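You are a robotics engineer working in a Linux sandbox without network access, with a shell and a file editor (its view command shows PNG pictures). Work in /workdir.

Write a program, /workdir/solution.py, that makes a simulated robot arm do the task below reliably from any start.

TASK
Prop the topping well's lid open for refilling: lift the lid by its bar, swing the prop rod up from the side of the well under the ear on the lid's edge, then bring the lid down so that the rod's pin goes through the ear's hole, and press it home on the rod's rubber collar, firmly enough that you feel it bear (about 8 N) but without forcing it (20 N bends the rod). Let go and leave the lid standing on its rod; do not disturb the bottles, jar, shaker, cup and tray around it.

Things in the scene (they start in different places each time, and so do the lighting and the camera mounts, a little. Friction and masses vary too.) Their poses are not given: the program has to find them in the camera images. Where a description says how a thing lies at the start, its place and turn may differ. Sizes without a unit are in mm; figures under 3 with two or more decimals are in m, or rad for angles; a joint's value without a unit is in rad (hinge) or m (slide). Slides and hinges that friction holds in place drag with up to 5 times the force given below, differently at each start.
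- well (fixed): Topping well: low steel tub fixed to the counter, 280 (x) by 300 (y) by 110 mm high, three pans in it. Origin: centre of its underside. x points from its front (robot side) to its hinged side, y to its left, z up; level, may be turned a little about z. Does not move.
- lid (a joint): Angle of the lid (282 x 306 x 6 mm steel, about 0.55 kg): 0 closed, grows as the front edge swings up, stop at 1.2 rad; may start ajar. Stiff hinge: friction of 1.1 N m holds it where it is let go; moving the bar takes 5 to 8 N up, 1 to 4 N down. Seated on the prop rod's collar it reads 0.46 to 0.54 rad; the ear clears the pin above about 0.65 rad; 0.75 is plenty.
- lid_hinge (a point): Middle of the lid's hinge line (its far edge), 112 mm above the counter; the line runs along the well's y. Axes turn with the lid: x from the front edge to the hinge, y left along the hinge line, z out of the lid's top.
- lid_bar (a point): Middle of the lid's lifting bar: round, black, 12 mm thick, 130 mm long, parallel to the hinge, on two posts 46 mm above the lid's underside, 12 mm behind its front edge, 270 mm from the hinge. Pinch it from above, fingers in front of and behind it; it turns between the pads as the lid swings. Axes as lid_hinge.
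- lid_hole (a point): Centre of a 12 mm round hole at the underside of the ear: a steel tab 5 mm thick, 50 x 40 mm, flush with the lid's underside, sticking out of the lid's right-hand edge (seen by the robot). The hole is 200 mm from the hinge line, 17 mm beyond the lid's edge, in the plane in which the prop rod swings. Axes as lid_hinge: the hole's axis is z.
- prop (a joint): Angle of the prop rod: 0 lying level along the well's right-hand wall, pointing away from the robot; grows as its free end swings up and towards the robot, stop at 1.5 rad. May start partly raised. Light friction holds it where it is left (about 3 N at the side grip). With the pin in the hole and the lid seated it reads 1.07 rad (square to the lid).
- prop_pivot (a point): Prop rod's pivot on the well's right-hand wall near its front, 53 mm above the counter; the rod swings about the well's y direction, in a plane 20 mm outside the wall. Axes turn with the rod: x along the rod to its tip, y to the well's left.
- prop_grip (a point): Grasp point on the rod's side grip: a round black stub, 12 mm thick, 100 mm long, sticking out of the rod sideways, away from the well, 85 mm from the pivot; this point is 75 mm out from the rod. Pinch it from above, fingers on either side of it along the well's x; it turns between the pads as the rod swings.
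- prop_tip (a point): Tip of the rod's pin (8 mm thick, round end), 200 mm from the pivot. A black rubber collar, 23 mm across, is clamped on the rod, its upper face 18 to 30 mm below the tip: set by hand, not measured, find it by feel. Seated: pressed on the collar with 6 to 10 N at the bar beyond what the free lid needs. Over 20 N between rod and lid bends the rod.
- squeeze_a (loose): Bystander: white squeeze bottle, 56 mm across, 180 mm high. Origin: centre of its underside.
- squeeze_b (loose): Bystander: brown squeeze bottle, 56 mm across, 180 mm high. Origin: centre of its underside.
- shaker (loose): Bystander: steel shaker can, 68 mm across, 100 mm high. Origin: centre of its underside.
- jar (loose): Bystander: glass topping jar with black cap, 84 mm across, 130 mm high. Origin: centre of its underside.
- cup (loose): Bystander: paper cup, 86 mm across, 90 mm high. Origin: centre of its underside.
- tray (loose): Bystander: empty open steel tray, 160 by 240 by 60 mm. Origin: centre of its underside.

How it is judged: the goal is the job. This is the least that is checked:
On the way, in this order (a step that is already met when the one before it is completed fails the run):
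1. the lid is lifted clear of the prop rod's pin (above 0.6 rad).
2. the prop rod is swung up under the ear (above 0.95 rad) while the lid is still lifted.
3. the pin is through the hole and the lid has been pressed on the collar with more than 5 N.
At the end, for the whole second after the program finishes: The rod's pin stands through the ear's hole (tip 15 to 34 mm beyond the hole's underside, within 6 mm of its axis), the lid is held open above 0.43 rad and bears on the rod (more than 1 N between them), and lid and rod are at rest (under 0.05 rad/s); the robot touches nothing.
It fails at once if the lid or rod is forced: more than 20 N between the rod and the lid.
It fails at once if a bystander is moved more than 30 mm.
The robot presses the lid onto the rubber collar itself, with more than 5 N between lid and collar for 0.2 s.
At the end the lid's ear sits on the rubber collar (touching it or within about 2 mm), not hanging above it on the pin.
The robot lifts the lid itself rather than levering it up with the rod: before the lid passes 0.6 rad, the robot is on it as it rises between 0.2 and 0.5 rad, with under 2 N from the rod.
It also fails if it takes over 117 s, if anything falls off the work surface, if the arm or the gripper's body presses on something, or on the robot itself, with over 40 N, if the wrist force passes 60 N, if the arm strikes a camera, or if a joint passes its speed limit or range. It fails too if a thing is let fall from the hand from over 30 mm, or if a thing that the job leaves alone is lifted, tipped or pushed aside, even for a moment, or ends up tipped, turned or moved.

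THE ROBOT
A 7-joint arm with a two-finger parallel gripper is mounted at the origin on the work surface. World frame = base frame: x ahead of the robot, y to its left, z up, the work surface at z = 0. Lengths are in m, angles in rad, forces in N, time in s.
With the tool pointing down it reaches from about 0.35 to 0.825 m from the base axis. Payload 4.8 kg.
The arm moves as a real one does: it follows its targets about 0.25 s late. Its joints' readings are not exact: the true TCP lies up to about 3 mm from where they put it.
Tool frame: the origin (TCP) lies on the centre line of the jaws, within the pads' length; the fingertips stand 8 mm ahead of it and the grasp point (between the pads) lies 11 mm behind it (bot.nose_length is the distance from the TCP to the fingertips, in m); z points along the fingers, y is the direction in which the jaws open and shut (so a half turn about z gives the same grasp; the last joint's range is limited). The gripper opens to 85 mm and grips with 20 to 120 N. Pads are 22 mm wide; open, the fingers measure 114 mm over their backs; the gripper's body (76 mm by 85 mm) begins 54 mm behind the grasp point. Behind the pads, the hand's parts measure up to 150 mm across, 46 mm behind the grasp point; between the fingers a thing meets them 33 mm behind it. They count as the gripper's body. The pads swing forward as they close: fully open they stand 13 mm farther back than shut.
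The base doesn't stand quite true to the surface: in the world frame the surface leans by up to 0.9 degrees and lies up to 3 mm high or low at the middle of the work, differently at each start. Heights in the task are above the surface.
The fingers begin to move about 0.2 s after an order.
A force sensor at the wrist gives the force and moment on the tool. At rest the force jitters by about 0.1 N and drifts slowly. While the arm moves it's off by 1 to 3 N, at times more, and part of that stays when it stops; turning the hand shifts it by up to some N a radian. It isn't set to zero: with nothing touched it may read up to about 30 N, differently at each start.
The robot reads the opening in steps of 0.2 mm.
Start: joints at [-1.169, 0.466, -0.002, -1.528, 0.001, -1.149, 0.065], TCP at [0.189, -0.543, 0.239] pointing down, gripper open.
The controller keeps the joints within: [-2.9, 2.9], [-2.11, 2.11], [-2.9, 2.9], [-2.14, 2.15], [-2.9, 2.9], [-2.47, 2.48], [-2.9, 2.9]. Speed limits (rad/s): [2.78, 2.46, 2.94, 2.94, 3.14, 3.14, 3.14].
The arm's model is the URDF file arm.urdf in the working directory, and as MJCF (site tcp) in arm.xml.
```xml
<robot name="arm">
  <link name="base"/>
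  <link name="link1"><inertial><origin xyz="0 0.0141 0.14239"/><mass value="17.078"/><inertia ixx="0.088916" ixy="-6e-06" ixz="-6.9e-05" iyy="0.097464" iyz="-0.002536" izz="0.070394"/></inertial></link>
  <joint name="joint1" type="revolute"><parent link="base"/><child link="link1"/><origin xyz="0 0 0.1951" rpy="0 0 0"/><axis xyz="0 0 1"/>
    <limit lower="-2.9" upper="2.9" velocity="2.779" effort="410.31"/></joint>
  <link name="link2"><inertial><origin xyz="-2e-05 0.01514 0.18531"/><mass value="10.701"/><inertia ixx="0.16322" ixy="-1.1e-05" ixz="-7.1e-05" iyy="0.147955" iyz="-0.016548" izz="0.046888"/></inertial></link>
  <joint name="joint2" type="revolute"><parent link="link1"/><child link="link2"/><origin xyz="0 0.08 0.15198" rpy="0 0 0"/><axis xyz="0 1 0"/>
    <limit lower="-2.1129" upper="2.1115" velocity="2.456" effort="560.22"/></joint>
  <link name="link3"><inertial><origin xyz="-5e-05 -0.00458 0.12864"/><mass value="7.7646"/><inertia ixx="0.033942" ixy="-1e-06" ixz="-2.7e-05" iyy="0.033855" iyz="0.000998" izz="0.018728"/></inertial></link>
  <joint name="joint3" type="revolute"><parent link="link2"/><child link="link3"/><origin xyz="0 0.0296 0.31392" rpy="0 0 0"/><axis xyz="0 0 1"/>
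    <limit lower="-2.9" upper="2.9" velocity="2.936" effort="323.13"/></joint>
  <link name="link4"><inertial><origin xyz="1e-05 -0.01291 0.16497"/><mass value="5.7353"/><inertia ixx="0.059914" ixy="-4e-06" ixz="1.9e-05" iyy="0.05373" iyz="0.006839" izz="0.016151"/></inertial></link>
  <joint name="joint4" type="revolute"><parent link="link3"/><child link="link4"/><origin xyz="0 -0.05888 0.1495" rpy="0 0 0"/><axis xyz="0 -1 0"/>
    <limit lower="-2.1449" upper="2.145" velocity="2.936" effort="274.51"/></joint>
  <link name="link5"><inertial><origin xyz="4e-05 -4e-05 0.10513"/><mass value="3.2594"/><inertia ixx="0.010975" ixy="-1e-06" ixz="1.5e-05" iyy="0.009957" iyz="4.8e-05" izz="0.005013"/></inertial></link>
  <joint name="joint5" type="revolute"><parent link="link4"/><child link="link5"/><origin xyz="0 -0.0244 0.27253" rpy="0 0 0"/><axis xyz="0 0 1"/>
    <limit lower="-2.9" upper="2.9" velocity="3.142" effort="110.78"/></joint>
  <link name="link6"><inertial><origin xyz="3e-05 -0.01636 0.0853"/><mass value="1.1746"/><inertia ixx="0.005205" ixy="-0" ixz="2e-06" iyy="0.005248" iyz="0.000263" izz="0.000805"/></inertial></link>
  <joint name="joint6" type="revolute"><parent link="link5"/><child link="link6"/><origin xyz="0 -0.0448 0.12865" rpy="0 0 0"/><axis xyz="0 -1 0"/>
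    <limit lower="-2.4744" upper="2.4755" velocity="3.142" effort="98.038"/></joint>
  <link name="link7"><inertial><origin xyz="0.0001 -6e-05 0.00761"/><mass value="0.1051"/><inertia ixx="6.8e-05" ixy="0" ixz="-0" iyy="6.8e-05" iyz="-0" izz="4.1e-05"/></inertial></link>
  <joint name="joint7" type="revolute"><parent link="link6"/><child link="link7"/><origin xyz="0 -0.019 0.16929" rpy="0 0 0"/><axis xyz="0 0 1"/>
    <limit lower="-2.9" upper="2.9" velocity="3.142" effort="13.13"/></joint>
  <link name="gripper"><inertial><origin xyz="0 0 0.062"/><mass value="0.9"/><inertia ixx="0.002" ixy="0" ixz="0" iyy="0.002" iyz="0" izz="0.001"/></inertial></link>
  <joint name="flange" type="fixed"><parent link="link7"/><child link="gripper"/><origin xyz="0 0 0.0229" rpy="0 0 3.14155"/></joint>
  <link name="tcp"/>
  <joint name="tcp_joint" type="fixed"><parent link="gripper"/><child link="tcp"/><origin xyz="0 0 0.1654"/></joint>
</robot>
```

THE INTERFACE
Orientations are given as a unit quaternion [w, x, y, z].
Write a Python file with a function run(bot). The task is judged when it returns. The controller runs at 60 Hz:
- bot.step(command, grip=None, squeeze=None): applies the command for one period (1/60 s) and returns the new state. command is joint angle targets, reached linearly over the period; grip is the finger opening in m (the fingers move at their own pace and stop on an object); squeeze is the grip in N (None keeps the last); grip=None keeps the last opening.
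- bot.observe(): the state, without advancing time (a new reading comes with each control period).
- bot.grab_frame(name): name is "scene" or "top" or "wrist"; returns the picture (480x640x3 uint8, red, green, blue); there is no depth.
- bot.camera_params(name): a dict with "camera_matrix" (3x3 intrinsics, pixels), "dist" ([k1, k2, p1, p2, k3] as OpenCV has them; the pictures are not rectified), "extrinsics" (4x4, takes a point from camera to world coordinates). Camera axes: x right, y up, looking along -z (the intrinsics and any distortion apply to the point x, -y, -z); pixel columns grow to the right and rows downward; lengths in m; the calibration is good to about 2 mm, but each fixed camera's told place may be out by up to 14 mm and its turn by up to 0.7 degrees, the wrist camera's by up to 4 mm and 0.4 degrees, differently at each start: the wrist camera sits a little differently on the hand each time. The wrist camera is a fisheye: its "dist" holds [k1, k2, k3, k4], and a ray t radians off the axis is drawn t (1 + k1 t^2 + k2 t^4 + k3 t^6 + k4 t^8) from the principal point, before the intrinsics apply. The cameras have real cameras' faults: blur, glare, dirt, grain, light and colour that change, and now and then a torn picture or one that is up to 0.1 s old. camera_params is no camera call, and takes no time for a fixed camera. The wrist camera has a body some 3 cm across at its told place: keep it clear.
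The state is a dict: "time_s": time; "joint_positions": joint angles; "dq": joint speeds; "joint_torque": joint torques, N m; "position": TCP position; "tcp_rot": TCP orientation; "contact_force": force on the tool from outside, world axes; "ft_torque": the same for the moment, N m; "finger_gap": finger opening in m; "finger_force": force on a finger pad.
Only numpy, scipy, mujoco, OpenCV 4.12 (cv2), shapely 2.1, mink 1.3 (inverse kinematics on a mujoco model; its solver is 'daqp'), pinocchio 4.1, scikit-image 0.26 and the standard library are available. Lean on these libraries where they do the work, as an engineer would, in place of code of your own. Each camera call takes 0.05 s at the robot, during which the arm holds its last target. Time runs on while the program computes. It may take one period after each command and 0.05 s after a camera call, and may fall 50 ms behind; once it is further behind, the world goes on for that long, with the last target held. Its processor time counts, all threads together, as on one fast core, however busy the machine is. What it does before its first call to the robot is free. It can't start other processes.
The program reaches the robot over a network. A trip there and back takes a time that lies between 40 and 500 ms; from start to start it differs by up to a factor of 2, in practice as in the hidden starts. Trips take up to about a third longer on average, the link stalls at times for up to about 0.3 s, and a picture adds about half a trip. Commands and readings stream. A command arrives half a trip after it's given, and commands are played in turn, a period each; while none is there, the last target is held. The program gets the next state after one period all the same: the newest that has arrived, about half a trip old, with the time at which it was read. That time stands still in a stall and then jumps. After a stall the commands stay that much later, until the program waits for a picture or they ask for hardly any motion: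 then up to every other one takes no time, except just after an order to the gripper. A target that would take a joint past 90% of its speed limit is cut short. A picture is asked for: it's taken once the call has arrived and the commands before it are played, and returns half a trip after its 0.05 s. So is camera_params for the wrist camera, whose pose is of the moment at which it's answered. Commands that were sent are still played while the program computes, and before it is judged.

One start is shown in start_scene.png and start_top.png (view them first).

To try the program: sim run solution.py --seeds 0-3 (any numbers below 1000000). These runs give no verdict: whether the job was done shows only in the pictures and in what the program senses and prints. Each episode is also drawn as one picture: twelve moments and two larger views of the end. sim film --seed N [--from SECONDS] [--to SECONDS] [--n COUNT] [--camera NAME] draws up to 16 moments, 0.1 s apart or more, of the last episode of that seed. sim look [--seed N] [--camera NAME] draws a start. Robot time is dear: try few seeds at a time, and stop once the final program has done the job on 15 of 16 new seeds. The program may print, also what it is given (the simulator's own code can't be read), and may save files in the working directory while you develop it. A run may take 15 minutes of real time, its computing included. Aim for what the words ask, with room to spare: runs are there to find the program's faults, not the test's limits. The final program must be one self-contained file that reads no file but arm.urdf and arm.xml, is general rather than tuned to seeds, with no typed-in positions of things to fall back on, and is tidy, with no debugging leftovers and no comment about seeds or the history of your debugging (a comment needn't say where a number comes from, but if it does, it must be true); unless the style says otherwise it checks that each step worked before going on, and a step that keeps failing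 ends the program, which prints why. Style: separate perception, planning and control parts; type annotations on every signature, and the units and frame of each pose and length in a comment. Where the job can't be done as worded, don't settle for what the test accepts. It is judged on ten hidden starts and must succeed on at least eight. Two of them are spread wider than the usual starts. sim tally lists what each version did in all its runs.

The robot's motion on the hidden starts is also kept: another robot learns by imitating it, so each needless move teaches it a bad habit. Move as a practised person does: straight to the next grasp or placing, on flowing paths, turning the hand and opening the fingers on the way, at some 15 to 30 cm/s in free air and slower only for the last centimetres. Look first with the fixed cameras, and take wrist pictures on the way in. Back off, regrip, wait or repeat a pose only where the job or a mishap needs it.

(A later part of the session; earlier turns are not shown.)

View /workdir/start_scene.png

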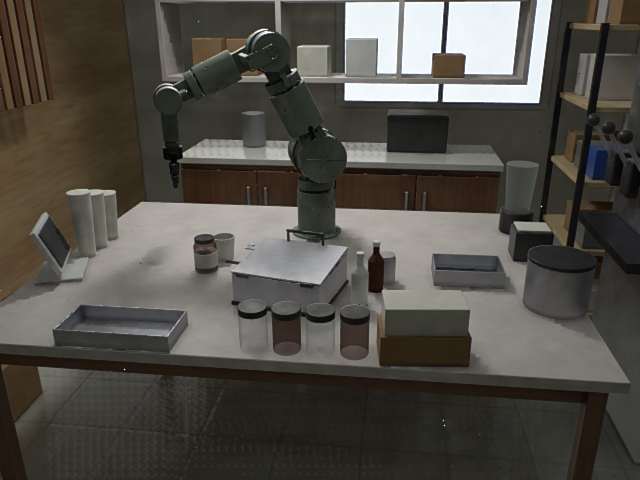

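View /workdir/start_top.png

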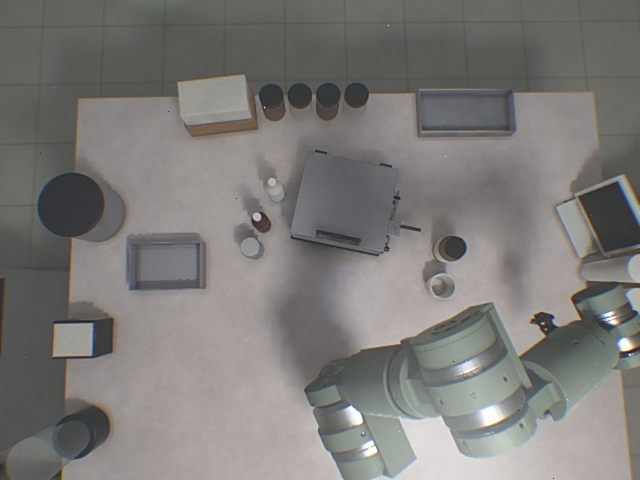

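```bash
cd /workdir; cat > part1.py <<'E'
"""Prop the topping well's lid open on its rod.

Perception fits an edge model of the well to the top and wrist pictures, planning turns the fitted
poses into hand paths, and control plays those paths and presses the lid home by feel.

Units are m, rad, N and s throughout; pictures are measured in pixels (px). Frames:
  world   the robot's base frame.
  well    origin in the centre of the tub's underside, x towards the hinge, y left, z up.
  lid     origin in the middle of the hinge line; turns with the lid, z out of its top.
  rod     origin at the prop rod's pivot; turns with the rod, x towards the pin's tip.
  collar  the rod frame moved out to the collar's upper face.
  tool    origin at the TCP, z along the fingers, y along the jaws' travel.
  camera  x right, y up, looking along -z.
A pose is a 4x4 matrix that takes points from the thing's own frame to the frame named with it.
"""
from __future__ import annotations

from collections import deque
from dataclasses import dataclass
from typing import Any, Callable

import cv2
import mink
import mujoco
import numpy as np
from scipy.interpolate import BSpline
from scipy.ndimage import map_coordinates
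from scipy.spatial.transform import Rotation

Array = np.ndarray
cv2.setNumThreads(1)


class StepFailed(Exception):
    """A step of the job did not work; the message says why."""


# ======================================================================================
# Shapes
# ======================================================================================

HINGE = np.array([0.140, 0.0, 0.112])     # m, well frame
PIVOT = np.array([-0.120, -0.170, 0.053])  # m, well frame
BAR = np.array([-0.270, 0.0, 0.046])      # m, lid frame: middle of the lifting bar
HOLE = np.array([-0.200, -0.170, 0.0])    # m, lid frame: the hole at the ear's underside
GRIP = np.array([0.085, -0.075, 0.0])     # m, rod frame: grasp point on the side grip
HANDLE_RADIUS = 0.006                     # m, of the bar and of the side grip
ROD_LENGTH = 0.200                        # m, pivot to the pin's tip
COLLAR_DEPTHS = (0.018, 0.030)            # m, range of the collar's upper face below the tip
OPEN_PAD_TIP = -0.005                     # m, tool z of the fingertips when fully open

# Boxes as (low corner, high corner), m.
TUB_BOX = ((-0.140, -0.150, 0.0), (0.140, 0.150, 0.110))        # well frame
FOOT_BOX = ((-0.144, -0.154, 0.0), (0.144, 0.154, 0.012))       # well frame: black strip
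PLATE_BOX = ((-0.136, -0.162, 0.031), (-0.104, -0.150, 0.075))  # well frame: the pivot's plate
PEG_BOX = ((0.038, -0.180, 0.040), (0.050, -0.150, 0.048))      # well frame: the rod's rest
LID_BOX = ((-0.282, -0.153, 0.0), (0.0, 0.153, 0.006))          # lid frame
EAR_BOX = ((-0.225, -0.190, 0.0), (-0.175, -0.150, 0.005))      # lid frame

EX, EY, EZ = np.eye(3)


def pose(rotation: Array, position: Array) -> Array:
    """4x4 pose from a rotation matrix and a position (m), both in the same parent frame."""
    matrix = np.eye(4)
    matrix[:3, :3], matrix[:3, 3] = rotation, position
    return matrix


def turn(vector: Array) -> Array:
    """Rotation matrix of a rotation vector (rad)."""
    return cv2.Rodrigues(np.asarray(vector, float))[0]


def apply(transform: Array, points: Array) -> Array:
    """Points (m) taken from a pose's own frame to its parent frame."""
    return points @ transform[:3, :3].T + transform[:3, 3]


def unit(vectors: Array) -> Array:
    """The vectors scaled to length 1."""
    return vectors / np.maximum(np.linalg.norm(vectors, axis=-1, keepdims=True), 1e-12)


def lid_pose(angle: float) -> Array:
    """Pose of the lid in the well frame (m) at a hinge angle (rad)."""
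    return pose(turn(angle * EY), HINGE)


def rod_pose(angle: float) -> Array:
    """Pose of the rod in the well frame (m) at a pivot angle (rad)."""
    return pose(turn(-angle * EY), PIVOT)


# ======================================================================================
# Perception
# ======================================================================================

# The estimated quantities, by their place in the state vector.
PLACE = slice(0, 3)    # m, world frame: the well's origin
LEAN = slice(3, 5)     # rad, about world x and y: the counter's lean
YAW = 5                # rad, about the counter's normal
LID = 6                # rad
ROD = 7                # rad
COLLAR = 8             # m, the collar's upper face below the pin's tip
MOUNT = slice(9, 15)   # rad (3) and m (3), camera frame: error of the wrist camera's mount
SHOT = slice(15, 21)   # rad (3) and m (3), camera frame: error of one picture's camera pose
STATE_SIZE = 21

ON_WELL, ON_LID, ON_ROD, ON_COLLAR, ON_TOOL = range(5)


@dataclass
class View:
    """One picture with its camera."""
    grey: Array                 # brightness, 0 to 255
    matrix: Array               # 3x3 intrinsics, px
    dist: Array                 # lens distortion; four numbers mean a fisheye
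    camera: Array               # told pose of the camera, world frame, m
    tool: Array | None = None   # pose of the tool, world frame, m (wrist pictures only)
    gap: float = 0.0            # m, finger opening (wrist pictures only)

    def project(self, points: Array) -> Array:
        """Pixels (N x 2) of points (N x 3, m, camera frame)."""
        flat = points[:, :2] * (1.0, -1.0) / np.maximum(-points[:, 2:], 1e-3)
        radius = np.maximum(np.linalg.norm(flat, axis=1), 1e-9)
        if len(self.dist) == 4:
            angle = np.arctan(radius)
            scale = angle * np.polyval([*self.dist[::-1], 1.0], angle ** 2) / radius
        else:
            scale = np.polyval([*self.dist[[4, 1, 0]], 1.0], np.minimum(radius, 1.0) ** 2)
        return flat * scale[:, None] * np.diag(self.matrix)[:2] + self.matrix[:2, 2]


@dataclass
class Edges:
    """Sample points along the model's edges, one row each; vectors are in the carrying body's frame."""
    body: Array      # which body carries the sample
    point: Array     # m
    tangent: Array
    faces: Array     # N x 2 x 3: normals of the two faces that meet there
    radius: Array    # m; not 0 for the outline of a round part, whose axis `point` is on
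    dark: Array      # the part is black: brightness rises across its outline
    part: Array      # name of the part
    line: Array      # number of the edge that the sample is on


class EdgeBuilder:
    """Collects the edges of simple solids; all lengths in m, in the frame of the given body."""

    def __init__(self, spacing: float) -> None:
        self.spacing = spacing
        self.rows: list[tuple] = []
        self.lines = 0

    def _add(self, part: str, body: int, dark: bool, samples: list[tuple], radius: float = 0.0) -> None:
        self.rows += [(body, *sample, radius, dark, part, self.lines) for sample in samples]
        self.lines += 1

    def line(self, part: str, body: int, dark: bool, start: Array, end: Array,
             faces: tuple[Array, Array], radius: float = 0.0) -> None:
        length = np.linalg.norm(end - start)
        count = max(2, round(length / (self.spacing * max(1.0, length / 0.12))))
        shares = (np.arange(count) + 1.0) / (count + 1.0)
        self._add(part, body, dark, [(start + s * (end - start), unit(end - start), faces) for s in shares], radius)

    def box(self, part: str, body: int, dark: bool, box: tuple, top_only: bool = False) -> None:
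        corners, axes = np.array(box), np.eye(3)
        for along, a, b in ((0, 1, 2), (1, 0, 2), (2, 0, 1)):
            for side_a, side_b in np.ndindex(2, 2):
                if top_only and (b != 2 or side_b == 0):
                    continue
                ends = corners.copy()
                ends[:, a], ends[:, b] = corners[side_a, a], corners[side_b, b]
                self.line(part, body, dark, *ends, ((2 * side_a - 1) * axes[a], (2 * side_b - 1) * axes[b]))

    def cylinder(self, part: str, body: int, dark: bool, start: tuple, end: tuple, radius: float) -> None:
        for side in (radius, -radius):
            self.line(part, body, dark, np.array(start), np.array(end), (EZ, EZ), side)

    def rim(self, part: str, body: int, dark: bool, centre: Array, axis: Array, radius: float) -> None:
        """Edge of a round face that looks along `axis`; a negative radius makes it a hole's."""
        first = unit(np.cross(axis, (0.3, 0.5, 0.8)))
        spokes = [turn(a * axis) @ first for a in np.linspace(0.0, 2 * np.pi, 20, endpoint=False)]
        self._add(part, body, dark, [(centre + radius * s, np.cross(axis, s), (axis, s)) for s in spokes])

    def edges(self) -> Edges:
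        return Edges(*(np.array(column) for column in zip(*self.rows)))


def build_model(spacing: float, gap: float | None = None) -> Edges:
    """The well's edges, sampled about every `spacing` m, and the fingertips' at an opening `gap` (m)."""
    model = EdgeBuilder(spacing)
    model.box("foot", ON_WELL, True, FOOT_BOX)
    model.box("plate", ON_WELL, True, PLATE_BOX)
    model.box("peg", ON_WELL, True, PEG_BOX)
    model.box("lid", ON_LID, False, LID_BOX, top_only=True)
    model.box("ear", ON_LID, False, EAR_BOX, top_only=True)
    model.rim("hole", ON_LID, False, HOLE + 0.005 * EZ, EZ, -0.006)
    model.cylinder("bar", ON_LID, True, BAR - 0.065 * EY, BAR + 0.065 * EY, HANDLE_RADIUS)
    for side in (-1.0, 1.0):
        model.cylinder("hinge", ON_LID, True, (0.002, side * 0.083, 0.0), (0.002, side * 0.129, 0.0), 0.006)
    model.cylinder("grip", ON_ROD, True, (GRIP[0], -0.008, 0.0), (GRIP[0], -0.100, 0.0), HANDLE_RADIUS)
    model.rim("grip", ON_ROD, True, np.array([GRIP[0], -0.100, 0.0]), -EY, HANDLE_RADIUS)
    model.cylinder("rod", ON_ROD, False, (0.015, 0.0, 0.0), (0.158, 0.0, 0.0), 0.004)
    model.cylinder("pin", ON_ROD, False, (0.182, 0.0, 0.0), (0.198, 0.0, 0.0), 0.004)
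    model.rim("collar", ON_COLLAR, True, np.zeros(3), EX, 0.0115)
    model.rim("collar", ON_COLLAR, True, -0.010 * EX, -EX, 0.0115)
    model.cylinder("collar", ON_COLLAR, True, (-0.010, 0.0, 0.0), (0.0, 0.0, 0.0), 0.0115)
    if gap is not None:
        model.spacing = 0.002
        for side in (-1.0, 1.0):
            corner = np.array([0.0, side * gap / 2, OPEN_PAD_TIP])
            model.line("pad", ON_TOOL, True, corner - 0.007 * EX, corner + 0.007 * EX, (EZ, -side * EY))
            outer = corner + 0.0105 * EX
            model.line("pad", ON_TOOL, True, outer + side * 0.001 * EY, outer + side * 0.007 * EY, (EZ, EX))
    return model.edges()


def well_pose(state: Array) -> Array:
    """Pose of the well, world frame, m."""
    return pose(turn([*state[LEAN], 0.0]) @ turn(state[YAW] * EZ), state[PLACE])


def body_poses(state: Array, view: View) -> Array:
    """Poses (5 x 4 x 4, m) of the well, lid, rod, collar and tool in the camera frame."""
    unshot = pose(turn(state[SHOT][:3]), state[SHOT][3:])
    from_world, tool = np.linalg.inv(view.camera), np.eye(4)
    if view.tool is not None:
        from_world = pose(turn(state[MOUNT][:3]), state[MOUNT][3:]) @ from_world
        tool = from_world @ view.tool
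    well = unshot @ from_world @ well_pose(state)
    rod = well @ rod_pose(state[ROD])
    collar = rod @ pose(np.eye(3), (ROD_LENGTH - state[COLLAR]) * EX)
    return np.array([well, well @ lid_pose(state[LID]), rod, collar, tool])


def behind_box(points: Array, box_pose: Array, box: tuple) -> Array:
    """Which points (m, camera frame) a box hides; `box_pose` is its body's pose in the camera frame."""
    to_box = np.linalg.inv(box_pose)
    rays = points @ to_box[:3, :3].T + 1e-12
    inner = np.array(box) + [[0.0002], [-0.0002]]
    crossings = (inner - to_box[:3, 3])[:, None, :] / rays
    enter, leave = crossings.min(0).max(1), crossings.max(0).min(1)
    return (enter < leave) & (enter < 1.0) & (leave > 0.0)


@dataclass
class Outline:
    """The edge samples that a view should show."""
    index: Array    # rows of the model
    local: Array    # m, in the carrying body's frame
    point: Array    # m, camera frame
    pixel: Array    # px
    normal: Array   # across the edge in the picture, out of the part
    dark: Array


def predict_outline(model: Edges, state: Array, view: View) -> Outline:
    """Project the model into the view and keep what is not hidden."""
    poses = body_poses(state, view)
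    rotation, origin = poses[model.body, :3, :3], poses[model.body, :3, 3]
    point = np.einsum("nij,nj->ni", rotation, model.point) + origin
    tangent = np.einsum("nij,nj->ni", rotation, model.tangent)
    faces = np.einsum("nij,nkj->nki", rotation, model.faces)
    facing = np.einsum("nki,ni->nk", faces, point) < 0.0
    is_round = model.radius != 0.0
    sideways = unit(np.cross(tangent, point)) * model.radius[:, None]
    point = point + sideways
    outward = np.where(is_round[:, None], unit(sideways), faces.sum(1))
    seen = is_round | np.where(model.dark, facing.sum(1) == 1, facing.any(1))
    for body, box in ((ON_WELL, TUB_BOX), (ON_LID, LID_BOX), (ON_LID, EAR_BOX)):
        seen &= ~behind_box(point, poses[body], box) | (model.body == ON_TOOL)

    pixel = view.project(point)
    along = view.project(point + 1e-4 * tangent) - pixel
    normal = unit(along)[:, ::-1] * (1.0, -1.0)
    normal *= np.sign(np.sum(normal * (view.project(point + 1e-4 * outward) - pixel), axis=1))[:, None]
    seen &= np.abs(np.sum(unit(point) * tangent, axis=1)) < 0.95
    seen &= (point[:, 2] < -0.03) & np.all((pixel > 6) & (pixel < np.array(view.grey.shape[::-1]) - 7), axis=1)
    if view.tool is not None:
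        seen &= ~behind_hand(pixel, poses[ON_TOOL], view) | (model.body == ON_TOOL)
    local = np.einsum("nji,nj->ni", rotation, point - origin)
    index = np.flatnonzero(seen)
    return Outline(index, local[index], point[index], pixel[index], normal[index], model.dark[index])


def behind_hand(pixel: Array, tool: Array, view: View) -> Array:
    """Which pixels the gripper may cover; `tool` is the tool's pose in the camera frame (m)."""
    half = view.gap / 2 - 0.003
    left, right, palm = view.project(apply(tool, np.array(
        [[0.015, -half, 0.008], [0.015, half, 0.008], [-0.013, 0.0, -0.004]])))
    between = (pixel[:, 0] > left[0]) & (pixel[:, 0] < right[0])
    return pixel[:, 1] > np.where(between, palm[1], min(left[1], right[1]))


class Gradients:
    """Brightness slopes of a picture, relative to the local brightness."""

    def __init__(self, grey: Array, blur: float) -> None:
        smooth = cv2.GaussianBlur(grey, (0, 0), blur)
        level = (cv2.blur(grey, (25, 25)) + 15.0) * 8.0 / blur
        self.du = cv2.Sobel(smooth, cv2.CV_32F, 1, 0) / level
        self.dv = cv2.Sobel(smooth, cv2.CV_32F, 0, 1) / level

    def across(self, pixel: Array, normal: Array) -> Array:
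        """Slope along `normal` at `pixel` (px); the arrays broadcast over all but their last axis."""
        where = [pixel[..., 1], pixel[..., 0]]
        return (map_coordinates(self.du, where, order=1) * normal[..., 0]
                + map_coordinates(self.dv, where, order=1) * normal[..., 1])


def edge_evidence(slope: Array, dark: Array | bool) -> Array:
    """How much a relative slope looks like an edge, from 0 to 1."""
    strength = np.where(dark, np.maximum(slope, 0.0), np.abs(slope))
    return strength / (strength + np.where(dark, 0.08, 0.04).astype(np.float32))


class ShiftSearch:
    """Slides a predicted outline over a picture, at half its resolution."""
    DIRECTIONS = 16

    def __init__(self, grey: Array, reach: int) -> None:
        """`reach` is the largest shift tried, px."""
        self.reach = reach // 2
        slopes = Gradients(cv2.resize(grey, None, fx=0.5, fy=0.5, interpolation=cv2.INTER_AREA), 0.7)
        self.maps = {}
        for k in range(self.DIRECTIONS):
            angle = 2 * np.pi * k / self.DIRECTIONS
            cos, sin = np.float32(np.cos(angle)), np.float32(np.sin(angle))
            slope = slopes.du * cos + slopes.dv * sin
            slope -= np.sign(slope) * np.minimum(np.abs(slope), np.abs(slopes.dv * cos - slopes.du * sin))
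            for dark in (False, True):
                self.maps[k, dark] = np.pad(edge_evidence(slope, dark), self.reach)

    def best(self, outline: Outline) -> tuple[float, Array]:
        """Mean evidence at the best shift, and that shift (px)."""
        size = 2 * self.reach + 1
        total = np.zeros((size, size), np.float32)
        angles = np.arctan2(outline.normal[:, 1], outline.normal[:, 0])
        bins = np.round(angles * self.DIRECTIONS / (2 * np.pi)).astype(int) % self.DIRECTIONS
        for (u, v), k, dark in zip((outline.pixel / 2 - 0.25).round().astype(int), bins, outline.dark):
            total += self.maps[k, bool(dark)][v:v + size, u:u + size]
        _, score, _, place = cv2.minMaxLoc(total)
        return score / max(len(bins), 1), 2.0 * (np.array(place) - self.reach)


def match_edges(outline: Outline, lines: Array, slopes: Gradients, window: float) -> tuple[Array, Array]:
    """For each sample, the offset (px, along its normal) of the picture's edge, and its evidence."""
    step = 0.5
    offsets = np.arange(-window - step, window + 1.5 * step, step)
    normal = outline.normal[:, None, None, :]
    along = normal[..., ::-1] * (1.0, -1.0)
    probes = (outline.pixel[:, None, None, :] + offsets[:, None, None] * normal
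              + np.array([-1.5, 0.0, 1.5])[:, None] * along)
    slope = slopes.across(probes, normal).mean(2)
    profile = np.where(outline.dark[:, None], np.maximum(slope, 0.0), np.abs(slope))
    evidence = edge_evidence(profile, outline.dark[:, None])
    # Neighbours on the same edge vote together, which keeps grain and brush marks from winning.
    order = np.arange(len(lines))
    neighbours = (lines[:, None] == lines) & (np.abs(order[:, None] - order) <= 2)
    votes = neighbours.astype(np.float32) @ evidence * np.exp(-0.25 * (offsets / window) ** 2)
    low, middle, high = profile[:, :-2], profile[:, 1:-1], profile[:, 2:]
    votes = np.where((middle > low) & (middle >= high), votes[:, 1:-1] * evidence[:, 1:-1], 0.0)
    pick = order, votes.argmax(1)
    curve = np.minimum(low[pick] - 2 * middle[pick] + high[pick], -1e-9)
    fraction = np.clip(0.5 * (low[pick] - high[pick]) / curve, -0.5, 0.5)
    return offsets[1:-1][pick[1]] + step * fraction, np.where(votes[pick] > 0, evidence[:, 1:-1][pick], 0.0)


def pixel_jacobian(model: Edges, outline: Outline, state: Array, view: View) -> Array:
    """How each sample's pixel moves with the state: N x 2 x STATE_SIZE, px per m or rad."""
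    delta = 1e-6
    here = body_poses(state, view)
    rates = np.array([body_poses(state + delta * e, view) - here for e in np.eye(STATE_SIZE)]) / delta
    local = np.c_[outline.local, np.ones(len(outline.local))]
    motion = np.einsum("snij,nj->nis", rates[:, model.body[outline.index], :3], local)
    lens = np.stack([view.project(outline.point + delta * e) - outline.pixel for e in np.eye(3)], axis=2)
    return lens @ motion / delta


class WellTracker:
    """Gaussian estimate of the well, its lid and rod and the wrist camera's mount, picture by picture."""
    EDGE_NOISE = 0.5   # px, of a whole edge's fitted place
    WRIST_SHOT = np.array([0.0015] * 3 + [0.0005] * 3)   # rad and m, standard deviations
    FIXED_SHOT = np.array([0.007] * 3 + [0.008] * 3)     # rad and m, standard deviations

    def __init__(self) -> None:
        self.state = np.zeros(STATE_SIZE)
        self.state[[LID, ROD, COLLAR]] = 0.05, 0.15, np.mean(COLLAR_DEPTHS)
        spread = np.r_[0.3, 0.3, 0.003, 0.008, 0.008, 0.5, 0.08, 0.2, 0.004, [0.004] * 3, [0.0025] * 3, [1.0] * 6]
        self.covariance = np.diag(spread ** 2)
        self.coarse = build_model(0.014)
        self.fine = build_model(0.005)

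    @property
    def well(self) -> Array:
        """Pose of the well, world frame, m."""
        return well_pose(self.state)

    def assume(self, index: int, value: float, spread: float) -> None:
        """Replace one quantity by a value with a standard deviation, as after moving that joint."""
        self.state[index] = value
        self.covariance[index, :] = self.covariance[:, index] = 0.0
        self.covariance[index, index] = spread ** 2

    def find_in_top_view(self, view: View) -> bool:
        """Search the space ahead of the robot for the well, at any likely turn."""
        start = self.state.copy()
        start[0] = 0.5 * (MIN_REACH + MAX_REACH)
        found = []
        wide, narrow = ShiftSearch(view.grey, 130), ShiftSearch(view.grey, 12)
        for yaw in np.arange(-0.8, 0.81, 0.05):
            start[YAW] = yaw
            _, guess = self._slide(wide, start, view)
            found.append(self._slide(narrow, guess, view))
        guess = max(found, key=lambda entry: entry[0])[1]
        return self._fit(self.coarse, view, guess, (3.0, 2.0, 1.5), ("lid", "bar"))

    def find_in_wrist_view(self, view: View) -> bool:
        """First close look: search about the top view's estimate, then fit with the open fingertips."""
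        model = build_model(0.005, view.gap)
        search, found = ShiftSearch(view.grey, 56), []
        for lid in np.arange(0.0, 0.33, 0.04):
            start = self.state.copy()
            start[LID] = lid
            found.append(self._slide(search, start, view))
        guess = max(found, key=lambda entry: entry[0])[1]
        self._find_pads(model, guess, view)
        return self._fit(model, view, guess, (5.0, 3.0, 3.0, 2.0, 1.5), ("lid", "bar", "pad"), (-0.02, 0.6))

    def update(self, view: View, needed: tuple[str, ...], rod_range: tuple[float, float] | None = None) -> bool:
        """Refine with a further wrist picture, searching `rod_range` (rad) for the rod if it is given."""
        _, guess = self._slide(ShiftSearch(view.grey, 10), self.state, view)
        return self._fit(self.fine, view, guess, (4.0, 3.0, 2.0, 2.0, 1.5), needed, rod_range)

    def _slide(self, search: ShiftSearch, state: Array, view: View) -> tuple[float, Array]:
        """Move the well over the counter to where its outline suits the picture best."""
        outline = predict_outline(self.coarse, state, view)
        if len(outline.index) == 0:
            return 0.0, state
        score, shift = search.best(outline)
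        moves = body_poses(state, view)[ON_WELL, :3, :3] @ well_pose(state)[:2, :3].T
        rates = [np.mean(view.project(outline.point + 1e-3 * m) - outline.pixel, axis=0) / 1e-3 for m in moves.T]
        moved = state.copy()
        moved[:2] += np.linalg.solve(np.transpose(rates), shift)
        return score, moved

    @staticmethod
    def _find_pads(model: Edges, state: Array, view: View) -> None:
        """Shift the camera's mount in `state` until the fingertips line up; the well keeps its pixels."""
        outline = predict_outline(model, state, view)
        pads = model.body[outline.index] == ON_TOOL
        tips = Outline(*(column[pads] for column in vars(outline).values()))
        _, shift = ShiftSearch(view.grey, 20).best(tips)
        offset = np.r_[shift * (1.0, -1.0) * -tips.point[:, 2].mean() / view.matrix[0, 0], 0.0]
        state[MOUNT][3:] += offset
        state[PLACE] -= view.camera[:3, :3] @ offset

    @staticmethod
    def _find_rod(model: Edges, state: Array, view: View, slopes: Gradients, span: tuple[float, float]) -> None:
        """Set the rod's angle and the collar's place in `state` to those the picture suits best."""
        on_rod = np.isin(model.part, ("grip", "collar", "pin"))
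        parts = Edges(*(column[on_rod] for column in vars(model).values()))

        def evidence(index: int, value: float) -> float:
            trial = state.copy()
            trial[index] = value
            outline = predict_outline(parts, trial, view)
            found = edge_evidence(slopes.across(outline.pixel, outline.normal), outline.dark)
            return float(found.sum() / (len(found) + 5.0))

        state[ROD] = max(np.linspace(*span, 25), key=lambda angle: evidence(ROD, angle))
        state[COLLAR] = max(np.linspace(*COLLAR_DEPTHS, 7), key=lambda depth: evidence(COLLAR, depth))

    def _fit(self, model: Edges, view: View, guess: Array, windows: tuple[float, ...],
             needed: tuple[str, ...], rod_range: tuple[float, float] | None = None) -> bool:
        """Pull the model onto the picture's edges, searched within shrinking `windows` (px).

        The result is kept only if each of the `needed` parts is really found in the picture.
        """
        prior = self.covariance.copy()
        prior[SHOT, :] = prior[:, SHOT] = 0.0
        prior[SHOT, SHOT] = np.diag((self.FIXED_SHOT if view.tool is None else self.WRIST_SHOT) ** 2)
        prior_information = np.linalg.inv(prior)
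        slopes, state = Gradients(view.grey, 0.9), guess.copy()
        for round_number, window in enumerate(windows):
            if rod_range is not None and round_number == 2:
                self._find_rod(model, state, view, Gradients(view.grey, 1.5), rod_range)
            outline = predict_outline(model, state, view)
            if len(outline.index) < 20:
                return False
            lines = model.line[outline.index]
            offset, evidence = match_edges(outline, lines, slopes, window)
            rows = np.einsum("ni,nis->ns", outline.normal, pixel_jacobian(model, outline, state, view))
            trust = evidence ** 2 / (self.EDGE_NOISE ** 2 * np.sqrt(np.bincount(lines)[lines]))
            miss = offset
            for _ in range(6):
                weight = trust / (1.0 + (miss / (0.4 * window)) ** 2)
                information = prior_information + rows.T @ (weight[:, None] * rows)
                change = np.linalg.solve(
                    information, rows.T @ (weight * offset) + prior_information @ (self.state - state))
                miss = offset - rows @ change
            state += change
        hit, parts = (evidence > 0.25) & (np.abs(miss) < 1.0), model.part[outline.index]
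        if any(hit[parts == name].sum() < max(3.0, 0.35 * np.sum(parts == name)) for name in needed):
            return False
        state[SHOT] = 0.0
        self.state, self.covariance = state, np.linalg.inv(information)
        return True


MIN_REACH, MAX_REACH = 0.35, 0.825   # m from the base axis, tool pointing down
E
cat > dbg.py <<'E'
import numpy as np,cv2,pickle,glob,time,sys
def install(S):
    src=open(S.__file__).read().replace("        if any(hit[parts ==","        self.dbg=(state.copy(),outline,offset,evidence,hit,parts,miss,model)\n        if any(hit[parts ==")
    exec(compile(src,S.__file__,'exec'),S.__dict__)
def grey(im): return cv2.cvtColor(im,cv2.COLOR_RGB2GRAY).astype(np.float32)
def draw(tr,view,z=2):
    st,o,off,ev,hit,parts,miss,model=tr.dbg
    g=(255*(view.grey/np.percentile(view.grey,99)).clip(0,1)**.7).astype('u1')
    im=cv2.cvtColor(cv2.resize(g,None,fx=z,fy=z,interpolation=cv2.INTER_CUBIC),cv2.COLOR_GRAY2BGR)
    for p,h in zip(o.pixel+o.normal*(off-miss)[:,None],hit):
        cv2.circle(im,tuple((((p+.5)*z-.5)*16).round().astype(int).tolist()),20,(0,255,0) if h else (0,0,255),-1,cv2.LINE_AA,4)
    return im
def stats(tr):
    st,o,off,ev,hit,parts,miss,model=tr.dbg
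    return ' '.join(f'{n}:{hit[parts==n].sum()}/{(parts==n).sum()}' for n in np.unique(parts))
def mont(ims,n,f='m.png'):
    ims=list(ims)
    while len(ims)%n: ims.append(ims[0]*0)
    cv2.imwrite(f,np.vstack([np.hstack(ims[i:i+n]) for i in range(0,len(ims),n)]))
np.set_printoptions(precision=4,suppress=True,linewidth=200)
E
cat > t6.py <<'E'
from dbg import *
import part1 as S; install(S)
p=pickle.load(open(sorted(glob.glob('d/p*.pkl'))[0],'rb'))['top_p']
ims=[]
for i in [1,2,3,4,5,6]+list(range(8,38)):
    v=S.View(grey(cv2.imread(f'pics/look_{i}.png')[:,:,::-1].copy()),p['camera_matrix'],p['dist'],p['extrinsics'])
    tr=S.WellTracker();t=time.process_time();ok=tr.find_in_top_view(v)
    print(i,ok,round(time.process_time()-t,2),tr.dbg[0][:9],stats(tr)); ims.append(draw(tr,v)[280:600,480:880])
mont(ims,6)
E
OMP_NUM_THREADS=1 python t6.py
```

View /workdir/m.png

```text
1 True 0.17 [ 0.5379  0.2152 -0.0001 -0.0014  0.0017  0.2257  0.0508  0.1455  0.024 ] bar:18/18 collar:16/20 ear:10/10 foot:9/9 grip:20/20 hinge:5/6 hole:20/20 lid:32/36 peg:3/6 pin:4/4 plate:1/4 rod:7/10
2 True 0.16 [ 0.5539 -0.027  -0.0001  0.0016  0.0007 -0.2372  0.0417 -0.0456  0.026 ] bar:18/18 collar:14/14 ear:10/10 foot:9/9 grip:18/19 hinge:6/6 hole:20/20 lid:25/36 peg:2/4 pin:4/4 plate:0/2 rod:7/10
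3 True 0.16 [ 0.5755  0.0156  0.0006 -0.0004  0.0005  0.0017 -0.001   0.0174  0.0243] bar:18/18 collar:13/14 ear:10/10 foot:9/9 grip:18/18 hinge:6/6 hole:20/20 lid:30/36 peg:2/4 pin:2/4 plate:0/2 rod:6/10
4 True 0.17 [ 0.5692  0.1589  0.0002 -0.0005  0.0012 -0.2457  0.0766  0.0514  0.0259] bar:18/18 collar:13/20 ear:8/10 foot:6/9 grip:20/20 hinge:6/6 hole:19/20 lid:21/36 peg:3/6 pin:4/4 plate:2/4 rod:9/10
5 True 0.16 [ 0.5563  0.0695  0.0001  0.0036  0.001  -0.1121  0.1032 -0.0145  0.0221] bar:15/18 collar:15/15 ear:10/10 foot:9/9 grip:18/18 hinge:3/6 hole:8/20 lid:25/36 peg:2/4 pin:4/4 plate:1/3 rod:11/12
6 True 0.18 [ 0.5772  0.0603  0.0008  0.0005 -0.001  -0.0874  0.0297  0.0671  0.0228] bar:18/18 collar:12/16 ear:9/10 foot:8/9 grip:20/20 hinge:2/6 hole:15/20 lid:31/36 peg:2/4 pin:2/4 plate:0/3 rod:8/10
8 True 0.16 [ 0.5885 -0.0527 -0.0003  0.0019 -0.0016 -0.2254  0.0163  0.0566  0.0266] bar:18/18 collar:13/14 ear:9/10 foot:9/9 grip:18/18 hinge:6/6 hole:20/20 lid:31/36 peg:1/4 pin:3/4 plate:1/3 rod:10/10
9 True 0.18 [ 0.5492 -0.0297  0.     -0.      0.002  -0.2453  0.1065  0.0277  0.0256] bar:18/18 collar:11/13 ear:8/10 foot:9/9 grip:18/18 hinge:6/6 hole:18/20 lid:19/36 peg:3/4 pin:3/4 rod:9/9
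10 True 0.17 [ 0.558   0.0888  0.0003  0.0038 -0.0005 -0.1844  0.0424 -0.0386  0.0204] bar:18/18 collar:9/16 ear:7/10 foot:2/9 grip:20/20 hinge:6/6 hole:20/20 lid:31/36 peg:3/5 pin:0/4 plate:1/3 rod:4/10
11 True 0.18 [ 0.5875  0.0088  0.0001  0.0023  0.0001 -0.1283  0.0801 -0.0294  0.0254] bar:18/18 collar:14/14 ear:10/10 foot:9/9 grip:19/19 hinge:6/6 hole:20/20 lid:26/36 peg:2/4 pin:4/4 plate:0/1 rod:12/12
12 True 0.18 [ 0.561   0.1273  0.0005  0.0032 -0.0003  0.1447 -0.0056 -0.0187  0.0198] bar:18/18 collar:15/16 ear:7/10 foot:8/9 grip:20/20 hinge:6/6 hole:17/20 lid:34/36 peg:3/4 pin:1/4 plate:1/3 rod:8/10
13 True 0.17 [ 0.5664  0.0204 -0.0007  0.0009  0.0019 -0.2616  0.0341  0.126   0.0266] bar:18/18 collar:15/18 ear:10/10 foot:5/9 grip:20/20 hinge:5/6 hole:20/20 lid:36/36 peg:3/4 pin:2/4 plate:0/3 rod:5/10
14 True 0.17 [ 0.5597 -0.0645  0.0004  0.0012  0.002  -0.0728  0.0855  0.0135  0.027 ] bar:18/18 collar:10/12 ear:6/10 foot:8/18 grip:19/19 hinge:6/6 hole:13/20 lid:30/36 peg:0/3 pin:2/2 rod:5/6
15 True 0.18 [ 0.5728  0.0305  0.0008  0.0007 -0.0002 -0.1044  0.0265  0.1317  0.0256] bar:17/18 collar:14/17 ear:9/10 foot:9/9 grip:20/20 hinge:4/6 hole:20/20 lid:31/36 peg:2/4 pin:1/4 plate:0/3 rod:6/10
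16 True 0.16 [ 0.5861  0.0674 -0.0001  0.0007  0.      0.1351  0.0546  0.08    0.022 ] bar:16/18 collar:15/15 ear:8/10 foot:7/9 grip:18/18 hinge:5/6 hole:20/20 lid:30/36 peg:3/4 pin:3/4 plate:0/2 rod:6/10
17 True 0.16 [ 0.5918  0.167  -0.0002  0.0016  0.0018 -0.0456  0.0526  0.1013  0.0236] bar:18/18 collar:18/20 ear:7/10 foot:9/9 grip:20/20 hinge:6/6 hole:11/20 lid:28/36 peg:4/6 pin:1/4 plate:1/5 rod:7/11
18 True 0.17 [ 0.5584  0.1712  0.0006  0.0019 -0.0004 -0.0006  0.0823 -0.0247  0.0275] bar:18/18 collar:20/20 ear:8/10 foot:9/9 grip:20/20 hinge:3/6 hole:15/20 lid:30/36 peg:4/6 pin:4/4 plate:1/5 rod:10/10
19 True 0.17 [ 0.5642  0.196   0.0006  0.0032  0.0007 -0.2053  0.0506  0.0701  0.0214] bar:18/18 collar:18/20 ear:10/10 foot:0/16 grip:20/20 hinge:3/6 hole:20/20 lid:35/36 peg:4/6 pin:2/4 plate:2/6 rod:5/10
20 True 0.17 [ 0.5378 -0.076   0.0016  0.0009  0.001   0.0649  0.079   0.136   0.0225] bar:18/18 collar:13/13 ear:9/10 foot:0/18 grip:19/19 hinge:6/6 hole:20/20 lid:32/36 peg:0/2 pin:4/4 rod:2/5
21 True 0.17 [ 0.6019  0.1178 -0.0008  0.0021  0.0015 -0.2074  0.0488  0.0544  0.0212] bar:18/18 collar:14/20 ear:10/10 foot:9/9 grip:20/20 hinge:3/6 hole:20/20 lid:32/36 peg:4/6 pin:2/4 plate:1/5 rod:5/10
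22 True 0.18 [ 0.5374  0.0853  0.0007  0.0025  0.0001 -0.0412  0.0486  0.0571  0.019 ] bar:18/18 collar:17/17 ear:10/10 foot:6/9 grip:19/20 hinge:6/6 hole:20/20 lid:30/36 peg:3/4 pin:0/4 plate:0/2 rod:5/10
23 True 0.16 [ 0.5909 -0.0701 -0.001   0.0009  0.0023 -0.0559  0.0169  0.0306  0.0265] bar:18/18 collar:13/13 ear:10/10 foot:4/18 grip:19/19 hinge:6/6 hole:20/20 lid:31/36 peg:2/3 pin:2/2 rod:5/5
24 True 0.16 [ 0.5432 -0.0654  0.0002 -0.0031 -0.0009  0.0638  0.0549  0.0653  0.025 ] bar:18/18 collar:12/12 ear:10/10 foot:18/18 grip:11/19 hinge:6/6 hole:20/20 lid:30/36 peg:1/2 pin:2/2 rod:5/5
25 True 0.15 [ 0.627  -0.0316 -0.0011  0.0014  0.0028 -0.1271  0.0721 -0.0814  0.0243] bar:18/18 collar:13/13 ear:10/10 foot:4/9 grip:19/19 hinge:6/6 hole:20/20 lid:35/36 peg:3/4 pin:0/2 plate:0/1 rod:4/5
26 True 0.16 [ 0.5739  0.0165 -0.0006  0.0016  0.0024 -0.2617  0.0884  0.201   0.0201] bar:18/18 collar:20/20 ear:10/10 foot:2/9 grip:21/21 hinge:6/6 hole:20/20 lid:33/36 peg:3/4 pin:2/4 plate:0/3 rod:6/12
27 True 0.18 [ 0.541  -0.0606  0.0012 -0.0008  0.0002 -0.115   0.0004  0.0257  0.0243] bar:18/18 collar:13/13 ear:10/10 foot:0/9 grip:19/19 hinge:6/6 hole:17/20 lid:35/36 peg:1/4 pin:2/4 plate:0/2 rod:10/10
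28 True 0.17 [ 0.545   0.045   0.001   0.0002  0.0008  0.0568  0.0332 -0.0277  0.0258] bar:18/18 collar:14/14 ear:6/10 foot:1/9 grip:18/18 hinge:6/6 hole:20/20 lid:35/36 peg:2/4 pin:3/4 plate:0/2 rod:3/10
29 True 0.16 [ 0.6019  0.0471 -0.0003  0.0029  0.0013 -0.0497  0.1082  0.1629  0.0204] bar:18/18 collar:16/16 ear:7/10 foot:8/9 grip:16/18 hinge:3/6 hole:9/20 lid:15/36 peg:4/4 pin:4/4 plate:0/1 rod:11/12
30 True 0.17 [ 0.5717  0.0331  0.0013  0.0003 -0.0004 -0.0849  0.0064  0.0409  0.0247] bar:18/18 collar:13/15 ear:10/10 foot:9/9 grip:19/20 hinge:5/6 hole:20/20 lid:32/36 peg:2/4 pin:4/4 plate:0/2 rod:6/10
31 True 0.16 [ 0.5768 -0.0096  0.002  -0.0002 -0.0026 -0.1596  0.0292  0.1432  0.0191] bar:18/18 collar:15/17 ear:9/10 foot:9/9 grip:20/21 hinge:0/6 hole:20/20 lid:35/36 peg:1/4 pin:2/4 plate:0/2 rod:7/10
32 True 0.16 [ 0.541   0.1048 -0.0005  0.0048  0.0004  0.0396  0.067  -0.081   0.0219] bar:18/18 collar:12/15 ear:6/10 foot:5/9 grip:18/18 hinge:6/6 hole:9/20 lid:24/36 peg:3/4 pin:3/4 plate:0/2 rod:10/10
33 True 0.15 [ 0.5228  0.1369  0.0017 -0.0002 -0.0007  0.2223  0.0527  0.06    0.0224] bar:9/18 collar:13/16 ear:10/10 foot:0/9 grip:20/20 hinge:0/6 hole:14/20 lid:28/36 peg:3/4 pin:4/4 plate:0/2 rod:10/10
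34 True 0.15 [ 0.5739  0.0247  0.0004  0.0035 -0.0011 -0.0778  0.0074 -0.0485  0.0238] bar:18/18 collar:14/14 ear:7/10 foot:8/9 grip:18/19 hinge:0/6 hole:10/20 lid:28/36 peg:3/4 pin:4/4 plate:0/2 rod:10/10
35 True 0.15 [0.5469 0.0295 0.0009 0.0005 0.0021 0.0956 0.0973 0.0011 0.0256] bar:18/18 collar:12/12 ear:10/10 foot:0/9 grip:18/18 hinge:6/6 hole:20/20 lid:25/36 peg:2/4 pin:4/4 rod:4/5
36 True 0.15 [ 0.5644  0.0727  0.0003  0.003   0.0004  0.0338  0.0275 -0.0149  0.0205] bar:18/18 collar:14/14 ear:9/10 foot:6/9 grip:18/18 hinge:6/6 hole:7/20 lid:35/36 peg:3/4 pin:3/4 plate:0/2 rod:10/10
37 True 0.16 [ 0.5947  0.1397 -0.0008  0.0016 -0.0003 -0.1068  0.0065 -0.0377  0.0233] bar:18/18 collar:12/20 ear:10/10 foot:0/9 grip:20/20 hinge:6/6 hole:20/20 lid:30/36 peg:4/6 pin:2/4 plate:0/5 rod:5/10
```

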